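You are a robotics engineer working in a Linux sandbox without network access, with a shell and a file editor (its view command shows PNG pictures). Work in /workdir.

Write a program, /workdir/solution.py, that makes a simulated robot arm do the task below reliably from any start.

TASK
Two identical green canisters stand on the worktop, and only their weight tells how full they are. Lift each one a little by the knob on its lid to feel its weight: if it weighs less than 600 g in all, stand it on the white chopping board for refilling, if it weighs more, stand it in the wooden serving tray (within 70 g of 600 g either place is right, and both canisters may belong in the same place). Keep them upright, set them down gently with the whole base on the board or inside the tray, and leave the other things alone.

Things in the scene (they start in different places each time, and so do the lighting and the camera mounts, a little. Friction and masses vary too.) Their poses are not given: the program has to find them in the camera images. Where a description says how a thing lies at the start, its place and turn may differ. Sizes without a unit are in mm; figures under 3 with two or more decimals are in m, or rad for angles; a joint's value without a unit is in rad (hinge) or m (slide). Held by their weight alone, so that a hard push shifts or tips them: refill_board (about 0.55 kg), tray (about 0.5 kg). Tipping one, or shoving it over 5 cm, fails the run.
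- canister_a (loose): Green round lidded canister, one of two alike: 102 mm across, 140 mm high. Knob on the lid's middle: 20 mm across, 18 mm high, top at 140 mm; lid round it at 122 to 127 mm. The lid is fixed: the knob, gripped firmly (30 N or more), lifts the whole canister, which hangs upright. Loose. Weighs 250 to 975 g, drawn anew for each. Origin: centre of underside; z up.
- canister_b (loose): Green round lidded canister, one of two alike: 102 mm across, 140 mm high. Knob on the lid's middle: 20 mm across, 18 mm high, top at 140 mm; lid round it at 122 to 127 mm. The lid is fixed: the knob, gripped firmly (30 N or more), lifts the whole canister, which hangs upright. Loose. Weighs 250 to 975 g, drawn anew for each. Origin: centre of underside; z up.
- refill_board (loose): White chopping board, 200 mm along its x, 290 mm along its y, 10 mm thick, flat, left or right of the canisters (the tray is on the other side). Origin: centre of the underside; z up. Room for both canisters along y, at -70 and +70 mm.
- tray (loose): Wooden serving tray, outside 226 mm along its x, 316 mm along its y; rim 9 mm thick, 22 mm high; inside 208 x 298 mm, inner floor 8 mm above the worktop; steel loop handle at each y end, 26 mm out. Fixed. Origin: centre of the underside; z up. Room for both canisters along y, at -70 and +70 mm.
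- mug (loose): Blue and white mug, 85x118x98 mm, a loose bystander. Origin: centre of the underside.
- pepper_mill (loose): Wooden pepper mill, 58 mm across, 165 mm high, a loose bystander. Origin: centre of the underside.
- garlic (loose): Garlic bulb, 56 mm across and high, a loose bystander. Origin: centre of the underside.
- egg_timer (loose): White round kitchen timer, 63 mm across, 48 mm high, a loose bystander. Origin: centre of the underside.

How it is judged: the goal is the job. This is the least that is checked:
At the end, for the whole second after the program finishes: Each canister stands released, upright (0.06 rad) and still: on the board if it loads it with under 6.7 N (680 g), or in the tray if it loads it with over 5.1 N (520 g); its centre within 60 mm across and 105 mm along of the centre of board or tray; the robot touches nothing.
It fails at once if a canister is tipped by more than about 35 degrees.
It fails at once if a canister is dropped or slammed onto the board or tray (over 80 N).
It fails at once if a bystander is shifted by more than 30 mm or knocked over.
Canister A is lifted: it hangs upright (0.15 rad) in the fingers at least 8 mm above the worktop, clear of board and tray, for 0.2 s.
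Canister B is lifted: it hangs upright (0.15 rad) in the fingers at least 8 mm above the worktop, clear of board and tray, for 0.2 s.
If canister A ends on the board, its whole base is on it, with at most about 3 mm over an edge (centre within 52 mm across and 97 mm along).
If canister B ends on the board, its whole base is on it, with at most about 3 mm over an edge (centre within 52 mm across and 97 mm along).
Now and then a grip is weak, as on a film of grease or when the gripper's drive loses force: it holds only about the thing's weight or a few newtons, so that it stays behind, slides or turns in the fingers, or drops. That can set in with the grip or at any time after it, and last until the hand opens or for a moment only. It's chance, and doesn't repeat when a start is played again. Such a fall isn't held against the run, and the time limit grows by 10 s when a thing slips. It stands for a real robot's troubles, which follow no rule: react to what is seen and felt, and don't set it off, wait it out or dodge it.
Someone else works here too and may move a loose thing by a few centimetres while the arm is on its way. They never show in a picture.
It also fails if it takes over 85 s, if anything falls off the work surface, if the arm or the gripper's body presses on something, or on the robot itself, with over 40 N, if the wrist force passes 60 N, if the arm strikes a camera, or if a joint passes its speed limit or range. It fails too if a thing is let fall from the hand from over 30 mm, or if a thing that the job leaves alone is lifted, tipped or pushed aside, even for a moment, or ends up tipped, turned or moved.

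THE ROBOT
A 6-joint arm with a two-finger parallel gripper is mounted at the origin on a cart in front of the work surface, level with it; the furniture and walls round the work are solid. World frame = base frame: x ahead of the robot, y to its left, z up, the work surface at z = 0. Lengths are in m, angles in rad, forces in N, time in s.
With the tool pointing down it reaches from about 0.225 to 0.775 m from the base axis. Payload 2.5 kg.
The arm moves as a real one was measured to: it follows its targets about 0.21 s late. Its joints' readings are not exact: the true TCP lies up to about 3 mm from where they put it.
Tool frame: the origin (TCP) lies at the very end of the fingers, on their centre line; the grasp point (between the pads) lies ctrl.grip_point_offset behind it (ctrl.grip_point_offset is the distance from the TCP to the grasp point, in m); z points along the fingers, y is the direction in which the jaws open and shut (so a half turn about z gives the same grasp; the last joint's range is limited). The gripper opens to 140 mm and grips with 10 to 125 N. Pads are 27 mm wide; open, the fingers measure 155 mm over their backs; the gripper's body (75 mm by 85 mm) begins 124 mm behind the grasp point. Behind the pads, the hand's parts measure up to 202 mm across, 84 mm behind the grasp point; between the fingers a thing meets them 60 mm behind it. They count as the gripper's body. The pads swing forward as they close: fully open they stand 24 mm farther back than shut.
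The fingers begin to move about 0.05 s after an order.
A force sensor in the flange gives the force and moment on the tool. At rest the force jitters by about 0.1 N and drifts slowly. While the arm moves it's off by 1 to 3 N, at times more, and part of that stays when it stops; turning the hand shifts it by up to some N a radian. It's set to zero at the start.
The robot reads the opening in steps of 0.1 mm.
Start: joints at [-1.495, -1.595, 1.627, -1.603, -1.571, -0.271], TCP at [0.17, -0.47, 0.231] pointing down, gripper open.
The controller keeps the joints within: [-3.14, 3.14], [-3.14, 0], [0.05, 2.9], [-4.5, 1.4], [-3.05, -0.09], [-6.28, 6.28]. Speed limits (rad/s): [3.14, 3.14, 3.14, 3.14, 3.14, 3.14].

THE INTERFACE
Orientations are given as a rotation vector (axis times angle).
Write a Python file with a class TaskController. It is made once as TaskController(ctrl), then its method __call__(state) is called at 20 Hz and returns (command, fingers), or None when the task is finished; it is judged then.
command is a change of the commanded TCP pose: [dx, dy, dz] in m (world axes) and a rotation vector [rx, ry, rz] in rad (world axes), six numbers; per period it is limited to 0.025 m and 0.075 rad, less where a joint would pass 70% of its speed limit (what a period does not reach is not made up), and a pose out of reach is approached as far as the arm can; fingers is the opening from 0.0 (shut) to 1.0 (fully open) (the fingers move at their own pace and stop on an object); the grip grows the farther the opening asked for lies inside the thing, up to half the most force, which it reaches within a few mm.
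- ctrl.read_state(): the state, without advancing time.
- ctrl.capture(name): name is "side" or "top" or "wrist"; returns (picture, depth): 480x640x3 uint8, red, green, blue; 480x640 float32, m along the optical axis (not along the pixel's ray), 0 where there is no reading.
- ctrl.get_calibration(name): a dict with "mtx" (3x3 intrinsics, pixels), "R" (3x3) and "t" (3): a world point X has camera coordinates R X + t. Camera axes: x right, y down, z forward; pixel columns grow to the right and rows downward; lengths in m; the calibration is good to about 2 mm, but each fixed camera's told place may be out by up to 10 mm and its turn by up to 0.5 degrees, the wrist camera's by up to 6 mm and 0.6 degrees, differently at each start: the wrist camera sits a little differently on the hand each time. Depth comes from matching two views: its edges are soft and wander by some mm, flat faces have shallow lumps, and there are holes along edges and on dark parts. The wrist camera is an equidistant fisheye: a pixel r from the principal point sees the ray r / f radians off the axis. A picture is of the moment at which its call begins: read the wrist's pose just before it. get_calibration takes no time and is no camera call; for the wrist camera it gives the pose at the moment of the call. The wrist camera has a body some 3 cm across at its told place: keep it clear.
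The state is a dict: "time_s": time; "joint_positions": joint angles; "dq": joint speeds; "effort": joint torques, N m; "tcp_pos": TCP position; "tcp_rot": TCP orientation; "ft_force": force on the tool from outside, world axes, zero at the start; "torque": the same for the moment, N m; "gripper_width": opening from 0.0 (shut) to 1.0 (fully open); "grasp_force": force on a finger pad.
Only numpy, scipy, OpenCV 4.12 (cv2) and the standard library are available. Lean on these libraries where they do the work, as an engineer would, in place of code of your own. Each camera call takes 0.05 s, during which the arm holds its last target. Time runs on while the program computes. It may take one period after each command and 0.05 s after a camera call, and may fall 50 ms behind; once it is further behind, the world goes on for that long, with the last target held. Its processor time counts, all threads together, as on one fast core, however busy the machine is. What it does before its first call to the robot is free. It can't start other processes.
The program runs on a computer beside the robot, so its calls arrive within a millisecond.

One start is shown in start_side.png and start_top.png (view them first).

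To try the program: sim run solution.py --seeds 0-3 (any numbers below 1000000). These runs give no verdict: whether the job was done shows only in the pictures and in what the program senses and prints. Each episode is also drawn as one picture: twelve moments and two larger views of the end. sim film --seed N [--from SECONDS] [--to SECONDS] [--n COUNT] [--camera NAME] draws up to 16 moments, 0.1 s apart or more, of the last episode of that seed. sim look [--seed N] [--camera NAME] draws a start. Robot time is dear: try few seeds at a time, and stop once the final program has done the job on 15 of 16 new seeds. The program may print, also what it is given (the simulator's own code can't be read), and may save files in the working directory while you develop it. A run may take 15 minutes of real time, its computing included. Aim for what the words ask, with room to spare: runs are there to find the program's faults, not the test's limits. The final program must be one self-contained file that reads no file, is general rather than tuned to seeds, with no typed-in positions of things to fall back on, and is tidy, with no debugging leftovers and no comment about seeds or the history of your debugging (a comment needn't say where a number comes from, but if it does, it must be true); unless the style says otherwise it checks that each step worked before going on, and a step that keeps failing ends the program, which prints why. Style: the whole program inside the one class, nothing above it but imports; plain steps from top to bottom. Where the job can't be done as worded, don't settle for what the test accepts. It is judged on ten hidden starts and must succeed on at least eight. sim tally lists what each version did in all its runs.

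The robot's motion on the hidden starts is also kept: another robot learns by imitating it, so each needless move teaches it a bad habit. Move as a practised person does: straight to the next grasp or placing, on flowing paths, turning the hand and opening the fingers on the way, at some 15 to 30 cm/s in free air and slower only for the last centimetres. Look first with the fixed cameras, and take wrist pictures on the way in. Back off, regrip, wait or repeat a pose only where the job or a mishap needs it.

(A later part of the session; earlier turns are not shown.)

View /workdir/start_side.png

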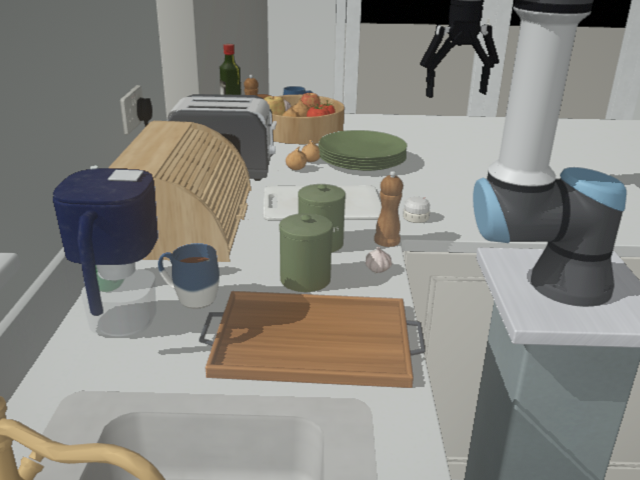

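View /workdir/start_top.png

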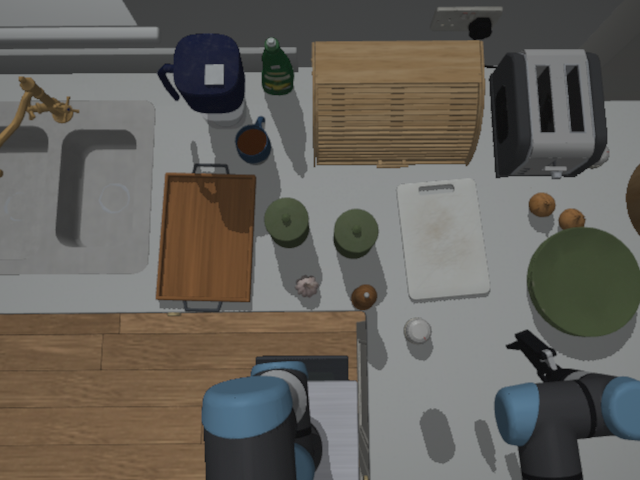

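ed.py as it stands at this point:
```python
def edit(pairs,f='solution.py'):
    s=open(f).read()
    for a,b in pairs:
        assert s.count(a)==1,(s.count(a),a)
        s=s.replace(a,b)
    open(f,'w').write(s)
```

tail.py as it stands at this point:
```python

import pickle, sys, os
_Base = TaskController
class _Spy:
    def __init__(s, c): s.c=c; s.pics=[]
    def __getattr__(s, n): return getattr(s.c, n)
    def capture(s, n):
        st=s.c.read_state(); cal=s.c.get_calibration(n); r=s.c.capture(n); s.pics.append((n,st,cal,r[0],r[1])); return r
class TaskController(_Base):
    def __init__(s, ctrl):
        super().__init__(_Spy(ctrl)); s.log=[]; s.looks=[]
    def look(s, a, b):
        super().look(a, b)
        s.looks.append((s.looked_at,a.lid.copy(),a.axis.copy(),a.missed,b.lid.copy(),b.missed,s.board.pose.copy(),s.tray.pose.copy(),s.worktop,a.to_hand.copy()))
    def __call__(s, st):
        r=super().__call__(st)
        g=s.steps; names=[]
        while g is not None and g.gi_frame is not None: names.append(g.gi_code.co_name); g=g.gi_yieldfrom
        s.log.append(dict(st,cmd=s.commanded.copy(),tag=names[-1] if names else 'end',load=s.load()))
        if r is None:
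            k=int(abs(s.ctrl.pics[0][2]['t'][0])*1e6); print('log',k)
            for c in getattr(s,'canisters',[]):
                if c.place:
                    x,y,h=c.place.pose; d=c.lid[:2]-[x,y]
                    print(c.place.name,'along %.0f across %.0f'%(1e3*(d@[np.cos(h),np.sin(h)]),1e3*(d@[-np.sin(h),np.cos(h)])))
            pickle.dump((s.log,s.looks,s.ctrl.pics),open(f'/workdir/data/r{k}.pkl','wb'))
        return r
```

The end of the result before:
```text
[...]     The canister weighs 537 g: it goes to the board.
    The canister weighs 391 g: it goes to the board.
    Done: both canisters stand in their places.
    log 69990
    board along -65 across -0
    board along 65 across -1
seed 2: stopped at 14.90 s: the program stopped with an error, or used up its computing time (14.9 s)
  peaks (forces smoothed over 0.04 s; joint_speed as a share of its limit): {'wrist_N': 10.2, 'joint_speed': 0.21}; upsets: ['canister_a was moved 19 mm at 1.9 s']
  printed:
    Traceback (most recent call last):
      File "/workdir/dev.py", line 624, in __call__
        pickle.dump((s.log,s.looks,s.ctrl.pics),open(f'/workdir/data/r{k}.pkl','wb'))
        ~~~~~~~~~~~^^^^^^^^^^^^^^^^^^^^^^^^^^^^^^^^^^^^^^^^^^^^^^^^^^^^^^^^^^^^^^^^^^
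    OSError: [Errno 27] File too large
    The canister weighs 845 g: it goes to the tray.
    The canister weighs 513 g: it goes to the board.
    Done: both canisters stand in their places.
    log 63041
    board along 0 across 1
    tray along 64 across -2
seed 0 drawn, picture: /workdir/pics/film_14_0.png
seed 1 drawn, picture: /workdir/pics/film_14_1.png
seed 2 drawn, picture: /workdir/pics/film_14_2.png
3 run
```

```bash
cd /workdir; rm data/r*.pkl; python3 - <<'E'
from ed import edit
edit([("s.pics.append((n,st,cal,r[0],r[1]))","s.pics.append((n,st,cal,r[0],r[1]) if len(s.pics)<2 else (n,st,cal,r[0][::2,::2].copy(),r[1][::2,::2].copy()))"),
("pickle.dump((s.log,s.looks,s.ctrl.pics),open(f'/workdir/data/r{k}.pkl','wb'))","pickle.dump((s.log,s.looks),open(f'/workdir/data/r{k}.pkl','wb'))\n            for j in range(0,len(s.ctrl.pics),25): pickle.dump(s.ctrl.pics[j:j+25],open(f'/workdir/data/i{k}_{j:03d}.pkl','wb'))")],'tail.py')
E
cat solution.py tail.py > dev.py; sim run dev.py --seeds 3-6
```

View /workdir/pics/film_14_0.png

```text
seed 3: ran (15.5 s)
  peaks (forces smoothed over 0.04 s; joint_speed as a share of its limit): {'wrist_N': 14.35, 'joint_speed': 0.21}; upsets: ['canister_a was moved 25 mm at 1.9 s']
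  printed:
    The canister weighs 743 g: it goes to the tray.
    The canister weighs 721 g: it goes to the tray.
    Done: both canisters stand in their places.
    log 76653
    tray along -65 across -0
    tray along 63 across -1
seed 4: ran (16.5 s)
  peaks (forces smoothed over 0.04 s; joint_speed as a share of its limit): {'wrist_N': 8.86, 'joint_speed': 0.2}
  printed:
    The canister weighs 667 g: it goes to the tray.
    The canister weighs 285 g: it goes to the board.
    Done: both canisters stand in their places.
    log 69635
    tray along -56 across 3
    board along 0 across -0
seed 5: ran (17.0 s)
  peaks (forces smoothed over 0.04 s; joint_speed as a share of its limit): {'wrist_N': 11.01, 'joint_speed': 0.23}
  printed:
    The canister weighs 727 g: it goes to the tray.
    The canister weighs 593 g: it goes to the board.
    Done: both canisters stand in their places.
    log 71669
    tray along 57 across -4
    board along -65 across 1
seed 6: ran (16.65 s)
  peaks (forces smoothed over 0.04 s; joint_speed as a share of its limit): {'wrist_N': 7.38, 'joint_speed': 0.2}
  printed:
    The canister weighs 569 g: it goes to the board.
    The canister weighs 489 g: it goes to the board.
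    Done: both canisters stand in their places.
    log 102803
    board along -65 across -1
    board along 66 across 0
seed 3 drawn, picture: /workdir/pics/film_18_3.png
seed 4 drawn, picture: /workdir/pics/film_18_4.png
seed 5 drawn, picture: /workdir/pics/film_18_5.png
seed 6 drawn, picture: /workdir/pics/film_18_6.png
4 run
```

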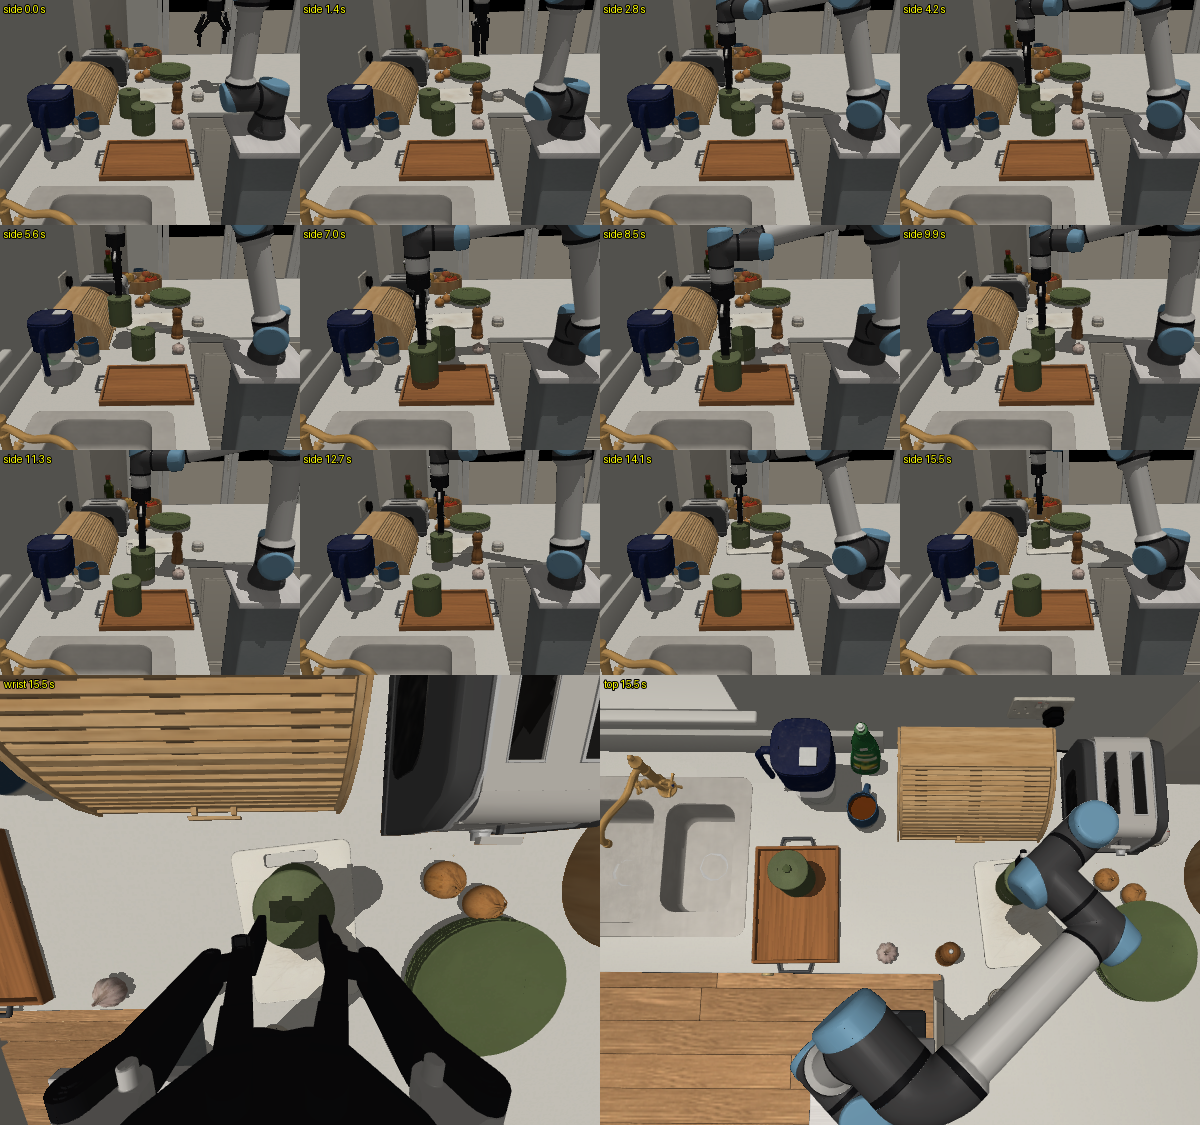

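```bash
cd /workdir; cat > pl.py <<'E'
import pickle,sys,numpy as np,cv2
np.set_printoptions(precision=4,suppress=True,linewidth=220)
R=[]
for k in sys.argv[1:]:
    log,looks=pickle.load(open(f'data/r{k}.pkl','rb'))
    t=np.array([l['time_s'] for l in log]);p=np.array([l['tcp_pos'] for l in log]);v=np.linalg.norm(np.diff(p,axis=0),axis=1)/np.diff(t)
    w=np.array([l['gripper_width'] for l in log])
    im=np.full((300,1800,3),255,np.uint8)
    def pl(x,y,c): cv2.polylines(im,[np.c_[x,y].astype(np.int32)],False,c,1,cv2.LINE_AA)
    for i in range(len(t)-1):
        c=(0,0,200) if w[i]<.2 else (200,0,0)
        pl(280-p[i:i+2,1]*600,300-(p[i:i+2,0]-.15)*600,c); pl(870-p[i:i+2,1]*800,330-(p[i:i+2,2])*800,c)
    s=520/t[-1];pl(1270+t[1:]*s,290-v*800,(0,0,0));pl(1270+t*s,np.array([100-l['load']*6 for l in log]),(0,150,0));pl([1270,1790],[50,50],(200,200,200))
    cv2.putText(im,k,(5,20),0,.6,(0,0,0));R.append(im)
cv2.imwrite('m.png',np.vstack(R))
E
python3 pl.py 76653 69635 71669 102803; cat > pr.py <<'E'
import pickle,sys,numpy as np
np.set_printoptions(precision=4,suppress=True,linewidth=220)
log,looks=pickle.load(open(f'data/r{sys.argv[1]}.pkl','rb'));a,b=map(float,sys.argv[2:4])
for l in log:
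    if a<=l['time_s']<=b: print(f"{l['time_s']:.2f} {l['tag'][:8]:8s}",l['cmd'][:3],l['tcp_pos'],l['ft_force'].round(1),'load %.2f w %.3f g %.0f'%(l['load'],l['gripper_width'],l['grasp_force']))
if len(sys.argv)>4:
  for l in looks: print(f'{l[0]:.2f}',l[1],l[2][:2].round(2),l[3],l[4],l[5],l[6],l[7],round(l[8],4),l[9])
E
python3 pr.py 69635 2.6 5.3 1;python3 pr.py 69635 7.5 9.5
```

View /workdir/m.png

```text
2.60 reach    [ 0.5342 -0.163   0.1302] [ 0.53   -0.1659  0.1427] [ 5.8 -1.3 -0. ] load 3.60 w 0.360 g 0
2.65 reach    [ 0.5341 -0.1632  0.1298] [ 0.5315 -0.1647  0.1395] [ 6.1 -1.6  1. ] load 0.84 w 0.360 g 0
2.70 reach    [ 0.5341 -0.1634  0.1295] [ 0.5325 -0.164   0.1367] [ 6.1 -1.5 -0.2] load 2.32 w 0.360 g 0
2.75 reach    [ 0.534  -0.1632  0.1294] [ 0.5331 -0.1636  0.1345] [ 6.  -1.2  0.2] load 3.22 w 0.360 g 0
2.85 reach    [ 0.5339 -0.1631  0.1294] [ 0.5337 -0.1634  0.1317] [ 6.6 -1.3  0.2] load 2.00 w 0.360 g 0
2.90 reach    [ 0.5339 -0.163   0.1294] [ 0.5338 -0.1633  0.1309] [ 6.6 -1.6  0.7] load 1.16 w 0.360 g 0
2.95 grip     [ 0.5338 -0.1628  0.1294] [ 0.5339 -0.1633  0.1303] [ 6.4 -1.5  0.2] load 1.01 w 0.360 g 0
3.05 grip     [ 0.5338 -0.1628  0.1294] [ 0.5339 -0.1632  0.1298] [ 6.  -2.   0.1] load 0.58 w 0.360 g 0
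3.10 grip     [ 0.5338 -0.1628  0.1294] [ 0.5339 -0.1631  0.1297] [ 6.1 -2.2  0.4] load 0.40 w 0.289 g 0
3.15 grip     [ 0.5338 -0.1628  0.1294] [ 0.5339 -0.163   0.1296] [ 6.1 -1.8  0.6] load 0.36 w 0.201 g 0
3.20 grip     [ 0.5338 -0.1628  0.1294] [ 0.5339 -0.1631  0.1296] [ 6.2 -5.1  7.1] load -3.04 w 0.115 g 27
3.25 lift_and [ 0.5338 -0.1628  0.1297] [ 0.5339 -0.1632  0.1299] [ 4.4 -2.6  5. ] load -4.57 w 0.093 g 61
3.30 lift_and [ 0.5338 -0.1628  0.1306] [ 0.5339 -0.1632  0.1299] [ 4.8 -2.9  5.6] load -4.26 w 0.093 g 61
3.35 lift_and [ 0.5338 -0.1628  0.1324] [ 0.5339 -0.1632  0.1299] [ 5.2 -2.6  4.5] load -3.24 w 0.093 g 61
3.40 lift_and [ 0.5338 -0.1628  0.1354] [ 0.5339 -0.1632  0.1299] [ 6.7 -3.7  0.9] load 0.28 w 0.093 g 61
3.45 lift_and [ 0.5338 -0.1628  0.1394] [ 0.5337 -0.163   0.13  ] [ 7.7 -3.  -4.7] load 6.86 w 0.092 g 61
3.50 lift_and [ 0.5338 -0.1628  0.1437] [ 0.5334 -0.1627  0.1304] [ 7.  -1.4 -7.5] load 12.71 w 0.092 g 61
3.55 lift_and [ 0.5338 -0.1628  0.1479] [ 0.5333 -0.1626  0.1318] [ 6.5 -1.6 -7.5] load 12.45 w 0.092 g 61
3.60 lift_and [ 0.5338 -0.1628  0.1514] [ 0.5333 -0.1626  0.134 ] [ 7.4 -1.3 -7.2] load 11.43 w 0.092 g 61
3.65 lift_and [ 0.5338 -0.1628  0.1538] [ 0.5334 -0.1626  0.1369] [ 6.6 -0.8 -8.3] load 9.73 w 0.092 g 61
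3.70 lift_and [ 0.5338 -0.1628  0.1553] [ 0.5334 -0.1626  0.1402] [ 5.7 -1.9 -6.9] load 7.29 w 0.092 g 61
3.75 lift_and [ 0.5338 -0.1628  0.1563] [ 0.5335 -0.1626  0.1436] [ 6.1 -1.3 -6.3] load 5.03 w 0.092 g 61
3.80 lift_and [ 0.5338 -0.1628  0.1567] [ 0.5335 -0.1627  0.1467] [ 6.  -1.7 -6.3] load 3.54 w 0.092 g 61
3.85 lift_and [ 0.5338 -0.1628  0.1571] [ 0.5336 -0.1627  0.1494] [ 6.2 -1.4 -6.2] load 3.03 w 0.092 g 61
3.90 lift_and [ 0.5338 -0.1628  0.1573] [ 0.5336 -0.1627  0.1515] [ 6.1 -1.2 -7.6] load 3.18 w 0.092 g 61
3.95 lift_and [ 0.5338 -0.1628  0.1574] [ 0.5335 -0.1627  0.1531] [ 5.6 -1.6 -6.6] load 3.86 w 0.092 g 61
4.00 lift_and [ 0.5338 -0.1628  0.1574] [ 0.5335 -0.1627  0.1543] [ 6.3 -2.1 -7. ] load 4.48 w 0.092 g 61
4.05 lift_and [ 0.5338 -0.1628  0.1574] [ 0.5335 -0.1627  0.1552] [ 6.4 -1.7 -7. ] load 4.88 w 0.092 g 61
4.10 lift_and [ 0.5338 -0.1628  0.1574] [ 0.5335 -0.1627  0.1558] [ 6.  -1.9 -6.9] load 5.34 w 0.092 g 61
4.15 lift_and [ 0.5338 -0.1628  0.1574] [ 0.5335 -0.1627  0.1561] [ 6.  -2.1 -6.5] load 5.78 w 0.092 g 61
4.20 lift_and [ 0.5338 -0.1628  0.1574] [ 0.5335 -0.1627  0.1563] [ 6.3 -2.  -6.6] load 6.02 w 0.092 g 61
4.25 lift_and [ 0.5338 -0.1628  0.1574] [ 0.5335 -0.1627  0.1565] [ 6.5 -2.  -6.4] load 6.25 w 0.092 g 61
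4.30 lift_and [ 0.5338 -0.1628  0.1574] [ 0.5335 -0.1627  0.1566] [ 6.3 -2.3 -6.9] load 6.42 w 0.092 g 61
4.35 lift_and [ 0.5338 -0.1628  0.1574] [ 0.5334 -0.1626  0.1567] [ 6.2 -2.3 -6.8] load 6.52 w 0.092 g 61
4.40 lift_and [ 0.5338 -0.1628  0.1574] [ 0.5334 -0.1626  0.1567] [ 6.4 -2.2 -6.4] load 6.61 w 0.092 g 61
4.45 carry    [ 0.5337 -0.1626  0.1586] [ 0.5334 -0.1626  0.1567] [ 6.3 -2.1 -6.6] load 6.62 w 0.092 g 61
4.55 carry    [ 0.5335 -0.1623  0.1603] [ 0.5334 -0.1626  0.1568] [ 6.5 -2.1 -6.6] load 6.96 w 0.092 g 61
4.60 carry    [ 0.5331 -0.1617  0.1633] [ 0.5334 -0.1626  0.1569] [ 6.3 -2.1 -7.2] load 8.42 w 0.092 g 61
4.65 carry    [ 0.5326 -0.1608  0.1676] [ 0.5333 -0.1625  0.1572] [ 6.7 -2.  -7.1] load 9.42 w 0.092 g 61
4.70 carry    [ 0.5311 -0.1582  0.1808] [ 0.5332 -0.1624  0.1581] [ 6.5 -2.3 -7.3] load 10.67 w 0.092 g 61
4.80 carry    [ 0.5301 -0.1564  0.1896] [ 0.5329 -0.1616  0.1617] [ 6.6 -2.8 -6.4] load 8.99 w 0.092 g 61
4.85 carry    [ 0.5289 -0.1544  0.1998] [ 0.5324 -0.1611  0.1643] [ 6.7 -2.1 -8. ] load 20.91 w 0.092 g 61
4.90 carry    [ 0.5277 -0.1521  0.2112] [ 0.5318 -0.1601  0.169 ] [ 7.6 -1.7 -8.7] load 17.24 w 0.092 g 61
4.95 carry    [ 0.525  -0.1473  0.2351] [ 0.5312 -0.1589  0.1754] [ 5.6 -1.8 -8. ] load 15.63 w 0.092 g 61
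5.05 carry    [ 0.5234 -0.1444  0.2495] [ 0.5298 -0.156   0.1913] [ 6.7 -0.9 -6.5] load 4.56 w 0.092 g 61
5.10 carry    [ 0.522  -0.1418  0.2627] [ 0.5288 -0.1543  0.1995] [  6.8  -1.3 -10.4] load 28.16 w 0.092 g 61
5.15 carry    [ 0.5198 -0.1377  0.2738] [ 0.5276 -0.1521  0.2102] [ 6.6 -0.3 -8.4] load 19.41 w 0.092 g 61
5.20 carry    [ 0.5135 -0.1237  0.2882] [ 0.5266 -0.1498  0.2226] [ 6.7 -2.3 -8. ] load 10.85 w 0.092 g 61
5.30 carry    [ 0.5091 -0.1139  0.2914] [ 0.5241 -0.1446  0.2473] [ 6.6 -1.  -4.6] load -10.44 w 0.092 g 61
0.25 [ 0.5303 -0.1643  0.126 ] [0. 0.] 1 [ 0.5228 -0.0191  0.126 ] 1 [ 0.5046 -0.3383  3.0901] [0.5187 0.2386 0.0509] 0.0002 [-0.36   -0.3057  0.1051]
0.50 [ 0.5303 -0.1643  0.126 ] [0. 0.] 2 [ 0.5228 -0.0191  0.126 ] 2 [ 0.505  -0.3382  3.0828] [0.5187 0.2386 0.0509] 0.0001 [-0.3502 -0.2975  0.1032]
0.75 [ 0.5303 -0.1643  0.126 ] [0. 0.] 3 [ 0.5228 -0.0191  0.126 ] 3 [ 0.5053 -0.3386  3.0903] [0.5187 0.2386 0.0509] 0.0001 [-0.3175 -0.2705  0.097 ]
1.00 [ 0.5303 -0.1643  0.126 ] [0. 0.] 4 [ 0.5228 -0.0191  0.126 ] 4 [ 0.5058 -0.3382  3.0891] [0.5187 0.2386 0.0509] 0.0001 [-0.2723 -0.2322  0.0941]
1.25 [ 0.5332 -0.1613  0.1263] [0.   0.01] 0 [ 0.5228 -0.0191  0.126 ] 5 [ 0.5066 -0.3392  3.0914] [0.5143 0.2339 0.0646] 0.0001 [-0.2302 -0.1975  0.1069]
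1.50 [ 0.534  -0.1618  0.1263] [0. 0.] 0 [ 0.5244 -0.0168  0.1261] 0 [ 0.5062 -0.3395  3.0929] [0.5143 0.2339 0.0646] 0.0 [-0.1814 -0.155   0.1079]
1.75 [ 0.5346 -0.1616  0.1263] [0.   0.01] 0 [ 0.5236 -0.0181  0.1263] 0 [ 0.507  -0.34    3.0861] [0.5143 0.2339 0.0646] 0.0001 [-0.1329 -0.1136  0.0927]
2.00 [ 0.5336 -0.1623  0.1263] [-0.    0.01] 0 [ 0.5243 -0.0175  0.1264] 0 [ 0.5071 -0.3407  3.0888] [0.5101 0.2329 0.0691] 0.0001 [-0.0833 -0.0719  0.0708]
2.25 [ 0.5344 -0.1623  0.1263] [0. 0.] 0 [ 0.5243 -0.0182  0.1263] 0 [ 0.5079 -0.3412  3.0934] [0.5104 0.233  0.064 ] 0.0001 [-0.038  -0.0327  0.0488]
2.50 [ 0.5341 -0.1634  0.1263] [-0. -0.] 0 [ 0.5244 -0.0184  0.1264] 0 [ 0.5075 -0.3414  3.0924] [0.5104 0.233  0.064 ] 0.0001 [-0.0091 -0.0068  0.0255]
2.75 [ 0.5338 -0.1629  0.1264] [-0.  0.] 0 [ 0.5242 -0.0182  0.1263] 0 [ 0.5072 -0.3415  3.0968] [0.5104 0.233  0.064 ] 0.0002 [-0.0008 -0.0007  0.008 ]
2.95 [ 0.5337 -0.1637  0.1264] [-0. -0.] 0 [ 0.5241 -0.0181  0.1264] 0 [ 0.5068 -0.3415  3.0942] [0.5104 0.233  0.064 ] 0.0002 [0.0002 0.0004 0.0039]
4.45 [ 0.5333 -0.1623  0.1531] [-0.01 -0.  ] 0 [ 0.5247 -0.0185  0.1264] 0 [ 0.5074 -0.3415  3.0921] [0.5104 0.233  0.064 ] 0.0003 [ 0.0001 -0.0003  0.0036]
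4.70 [ 0.533  -0.1623  0.1545] [-0.01 -0.  ] 0 [ 0.5241 -0.0185  0.1264] 0 [ 0.5078 -0.3414  3.0875] [0.5104 0.233  0.064 ] 0.0003 [ 0.0002 -0.0001  0.0036]
4.95 [ 0.5309 -0.1588  0.1718] [-0.01 -0.  ] 0 [ 0.5244 -0.0184  0.1265] 0 [ 0.5074 -0.3418  3.0952] [0.5104 0.233  0.064 ] 0.0003 [ 0.0003 -0.      0.0036]
5.20 [ 0.5265 -0.1497  0.219 ] [-0.01 -0.  ] 0 [ 0.5241 -0.0186  0.1264] 0 [ 0.5075 -0.3413  3.0866] [0.5168 0.2339 0.0672] 0.0003 [ 0.0001 -0.0001  0.0036]
5.45 [ 0.5165 -0.1285  0.2711] [-0.02  0.  ] 0 [ 0.5254 -0.0185  0.1265] 0 [ 0.5083 -0.3413  3.0901] [0.5147 0.2339 0.06  ] 0.0004 [ 0.     -0.0002  0.0035]
5.70 [ 0.495  -0.0781  0.2865] [-0.01 -0.01] 0 [ 0.5252 -0.0191  0.1264] 0 [ 0.5091 -0.3414  3.0908] [0.5169 0.2344 0.0643] 0.0003 [ 0.0002 -0.      0.0034]
5.95 [ 0.4742 -0.0143  0.288 ] [0. 0.] 0 [ 0.5256 -0.0188  0.1264] 0 [ 0.5099 -0.3407  3.0918] [0.5192 0.235  0.0664] 0.0004 [-0.0004 -0.0011  0.0036]
6.20 [0.4603 0.0484 0.2835] [-0.   -0.01] 0 [ 0.5272 -0.0192  0.1266] 0 [ 0.5105 -0.3412  3.0912] [0.5208 0.236  0.0591] 0.0004 [0.0001 0.0002 0.0036]
6.45 [0.4567 0.1055 0.2547] [-0.  0.] 0 [ 0.5274 -0.02    0.1264] 0 [ 0.5104 -0.3408  3.0953] [0.5219 0.2377 0.0536] 0.0004 [-0.0003 -0.0003  0.0036]
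6.70 [0.4565 0.1585 0.2144] [-0.   -0.01] 0 [ 0.5279 -0.0199  0.1265] 0 [ 0.5119 -0.3408  3.0832] [0.524  0.236  0.0651] 0.0004 [0.0002 0.0006 0.0035]
6.95 [0.4574 0.2056 0.1772] [-0. -0.] 0 [ 0.5284 -0.0197  0.1266] 0 [ 0.5119 -0.3408  3.0832] [0.5263 0.2356 0.0689] 0.0005 [-0.0001 -0.0001  0.0036]
7.20 [0.4591 0.227  0.1496] [-0.01 -0.  ] 0 [ 0.5278 -0.0199  0.1267] 0 [ 0.5119 -0.3408  3.0832] [0.5249 0.236  0.0547] 0.0005 [-0.      0.0001  0.0036]
7.95 [0.4595 0.2327 0.1344] [-0.01  0.  ] 0 [ 0.5277 -0.0199  0.1265] 0 [ 0.5119 -0.3408  3.0832] [0.5235 0.2352 0.0718] 0.0006 [ 0.0005 -0.0001  0.0031]
8.20 [ 0.528  -0.0199  0.1266] [ 0.   -0.01] 0 [0.4598 0.2323 0.1344] 0 [ 0.5119 -0.3408  3.0832] [0.5251 0.2352 0.0723] 0.0006 [-0.0681  0.2524  0.0127]
8.45 [ 0.528  -0.0199  0.1266] [ 0.   -0.01] 0 [0.4591 0.2323 0.1343] 0 [ 0.5119 -0.3408  3.0832] [0.5257 0.2355 0.0716] 0.0006 [-0.0672  0.2498  0.0277]
8.70 [ 0.5278 -0.0199  0.1266] [-0.   -0.01] 0 [0.4601 0.2329 0.1342] 0 [ 0.5119 -0.3408  3.0832] [0.5239 0.2355 0.0679] 0.0005 [-0.0574  0.2165  0.0417]
8.95 [ 0.5273 -0.0205  0.1265] [ 0.   -0.01] 0 [0.4596 0.2324 0.1342] 0 [ 0.5101 -0.3402  3.0898] [0.5224 0.2355 0.0682] 0.0004 [-0.0403  0.1568  0.0432]
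9.20 [ 0.5264 -0.0202  0.1264] [-0.   -0.01] 0 [0.4584 0.2329 0.1342] 0 [ 0.508  -0.3408  3.0886] [0.5228 0.2349 0.0671] 0.0002 [-0.0223  0.0921  0.0416]
9.45 [ 0.5254 -0.0197  0.1263] [-0. -0.] 0 [0.4582 0.233  0.1341] 0 [ 0.5091 -0.3408  3.0933] [0.5225 0.2352 0.0649] 0.0001 [-0.0067  0.0342  0.0365]
9.70 [ 0.5249 -0.019   0.1263] [-0.01 -0.  ] 0 [0.4573 0.2327 0.1342] 0 [ 0.508  -0.3404  3.087 ] [0.5218 0.2342 0.067 ] 0.0001 [-0.0001  0.0053  0.018 ]
9.95 [ 0.5248 -0.0187  0.1264] [-0.01  0.  ] 0 [0.4571 0.2325 0.1344] 0 [ 0.5082 -0.3407  3.0896] [0.5217 0.2342 0.0684] 0.0002 [ 0.0004 -0.0002  0.0057]
10.05 [ 0.5249 -0.0194  0.1264] [-0.  0.] 0 [0.4568 0.2326 0.1343] 0 [ 0.5081 -0.3404  3.0862] [0.5218 0.2344 0.065 ] 0.0001 [0.0001 0.0003 0.0041]
11.55 [ 0.5247 -0.0182  0.1536] [-0. -0.] 0 [0.4575 0.2326 0.1342] 0 [ 0.509  -0.3408  3.0908] [0.5211 0.2345 0.0632] 0.0002 [-0.0001 -0.0004  0.0035]
11.80 [ 0.5244 -0.0187  0.1546] [-0.  0.] 0 [0.4577 0.2328 0.1343] 0 [ 0.5081 -0.3411  3.0966] [0.5212 0.2342 0.065 ] 0.0002 [ 0.0001 -0.0007  0.0036]
12.05 [ 0.524  -0.0328  0.1651] [-0. -0.] 0 [0.4573 0.233  0.1342] 0 [ 0.5087 -0.3413  3.0977] [0.5206 0.2345 0.0649] 0.0002 [0.     0.     0.0035]
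12.30 [ 0.5222 -0.0778  0.173 ] [-0. -0.] 0 [0.4573 0.233  0.1342] 1 [ 0.5082 -0.3413  3.0909] [0.5189 0.234  0.0642] 0.0002 [ 0.0001 -0.0003  0.0035]
12.55 [ 0.5195 -0.1414  0.1739] [-0.  0.] 0 [0.4573 0.233  0.1342] 2 [ 0.5076 -0.3412  3.087 ] [0.5152 0.2334 0.0681] 0.0001 [-0.0001 -0.0006  0.0035]
12.80 [ 0.516  -0.2089  0.174 ] [-0. -0.] 0 [0.4573 0.233  0.1342] 3 [ 0.507  -0.3413  3.0888] [0.5139 0.2336 0.0645] 0.0001 [-0.0001 -0.0002  0.0036]
13.05 [ 0.512  -0.275   0.1738] [-0. -0.] 0 [0.4573 0.233  0.1342] 4 [ 0.5067 -0.3413  3.0961] [0.5139 0.2336 0.0645] 0.0001 [-0.0001 -0.0003  0.0036]
13.30 [ 0.5085 -0.3231  0.1639] [-0. -0.] 0 [0.4573 0.233  0.1342] 5 [ 0.506  -0.3402  3.0895] [0.5139 0.2336 0.0645] 0.0002 [-0.0002  0.0001  0.0036]
14.15 [ 0.5059 -0.3398  0.1364] [-0.01  0.  ] 0 [0.4573 0.233  0.1342] 6 [ 0.506  -0.3402  3.0931] [0.5139 0.2336 0.0645] 0.0002 [-0.     -0.0003  0.0029]
7.50 set_down [0.46   0.2326 0.1383] [0.4601 0.2314 0.141 ] [ 5.7 -1.7 -6.9] load 7.57 w 0.092 g 61
7.55 set_down [0.46   0.2326 0.1377] [0.46   0.2317 0.1402] [ 6.2 -1.6 -6.4] load 7.27 w 0.092 g 61
7.60 set_down [0.46   0.2326 0.1371] [0.4598 0.232  0.1395] [ 6.2 -1.5 -6.8] load 6.94 w 0.092 g 61
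7.65 set_down [0.46   0.2326 0.1365] [0.4597 0.2322 0.1389] [ 6.1 -1.5 -6.9] load 6.80 w 0.092 g 61
7.70 set_down [0.46   0.2326 0.1359] [0.4597 0.2323 0.1383] [ 6.3 -1.8 -7. ] load 6.73 w 0.092 g 61
7.75 release  [0.46   0.2326 0.1379] [0.4598 0.2325 0.1379] [ 3.9 -1.5  2.8] load -1.46 w 0.092 g 62
7.80 release  [0.46   0.2326 0.1379] [0.46   0.2325 0.1378] [ 2.2 -2.4 10.5] load -8.84 w 0.092 g 63
7.85 release  [0.46   0.2326 0.1379] [0.4599 0.2325 0.1374] [ 7.2 -1.6 -0.6] load 4.24 w 0.163 g 0
7.90 release  [0.46   0.2326 0.1379] [0.46   0.2325 0.1373] [ 7.2 -1.1 -0.5] load 1.04 w 0.251 g 0
7.95 reach    [0.46   0.2326 0.1391] [0.46   0.2326 0.1375] [ 6.9 -0.7 -0.3] load 0.08 w 0.341 g 0
8.05 reach    [0.46   0.2326 0.1409] [0.46   0.2326 0.1377] [ 7.2 -1.  -0.5] load 0.34 w 0.360 g 0
8.10 reach    [0.46   0.2326 0.1439] [0.46   0.2326 0.1379] [ 6.7 -1.3 -0.6] load 1.94 w 0.360 g 0
8.15 reach    [0.46   0.2326 0.1484] [0.46   0.2326 0.1383] [ 6.8 -1.3 -0.5] load 3.13 w 0.360 g 0
8.20 reach    [0.4605 0.2307 0.16  ] [0.46   0.2326 0.1392] [ 7.2 -1.1 -1. ] load 4.67 w 0.360 g 0
8.30 reach    [0.4617 0.2266 0.1647] [0.46   0.2326 0.1429] [ 6.2 -0.8  0.4] load 2.14 w 0.360 g 0
8.35 reach    [0.4635 0.2198 0.1682] [0.46   0.2323 0.1455] [ 6.1 -0.8 -1.5] load 11.61 w 0.360 g 0
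8.40 reach    [0.466  0.2104 0.1702] [0.4602 0.2316 0.1497] [ 5.7 -0.6 -1. ] load 2.50 w 0.360 g 0
8.45 reach    [0.4724 0.1868 0.1704] [0.4608 0.2298 0.1544] [ 5.  -0.7 -0.4] load -3.02 w 0.360 g 0
8.55 reach    [0.4762 0.1727 0.1704] [0.4632 0.2221 0.1625] [ 6.  -1.6 -0.1] load -7.40 w 0.360 g 0
8.60 reach    [0.4797 0.1596 0.1704] [0.4647 0.2165 0.1652] [ 5.   0.2 -0.4] load -7.57 w 0.360 g 0
8.65 reach    [0.4832 0.1466 0.1703] [0.4673 0.2075 0.1671] [ 6.1 -0.6 -0.1] load -4.61 w 0.360 g 0
8.70 reach    [0.4895 0.1229 0.1698] [0.4704 0.1965 0.1683] [ 6.1 -0.7  0.2] load -2.31 w 0.360 g 0
8.80 reach    [0.4936 0.1075 0.1693] [0.4769 0.1731 0.1695] [ 7.6 -2.2  0.5] load -0.10 w 0.360 g 0
8.85 reach    [0.4971 0.0944 0.1689] [0.4798 0.1624 0.1698] [ 5.1  0.8 -0.2] load 0.07 w 0.360 g 0
8.90 reach    [0.5006 0.0814 0.1684] [0.4833 0.1499 0.1699] [6.5 0.2 0.5] load 0.46 w 0.360 g 0
8.95 reach    [0.5068 0.0577 0.1675] [0.487  0.1363 0.1697] [ 7.6 -0.4  0.5] load 0.87 w 0.360 g 0
9.05 reach    [0.5107 0.0426 0.1669] [0.494  0.11   0.1692] [ 5.3 -2.5  0.9] load 0.88 w 0.360 g 0
9.10 reach    [0.5139 0.0305 0.1665] [0.497  0.0985 0.1688] [ 6.5 -0.4  1.8] load 2.44 w 0.360 g 0
9.15 reach    [0.5168 0.0191 0.1659] [0.5005 0.0856 0.1685] [ 6.5 -0.6  1.5] load 1.91 w 0.360 g 0
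9.20 reach    [0.5215 0.0003 0.1619] [0.5042 0.0719 0.168 ] [ 5.8 -0.9  1.1] load 1.59 w 0.360 g 0
9.30 reach    [ 0.5233 -0.0067  0.1582] [0.5108 0.0463 0.167 ] [ 7.1 -2.4  0.3] load -1.50 w 0.360 g 0
9.35 reach    [ 0.5245 -0.012   0.1535] [0.5135 0.0356 0.1664] [ 5.9 -0.6  1.5] load -3.06 w 0.360 g 0
9.40 reach    [ 0.5253 -0.0155  0.1481] [0.5163 0.0247 0.165 ] [ 5.6 -1.   0.7] load -5.50 w 0.360 g 0
9.45 reach    [ 0.5257 -0.0188  0.1385] [0.5188 0.0145 0.1628] [ 7.1 -2.5  1.1] load -6.72 w 0.360 g 0
```

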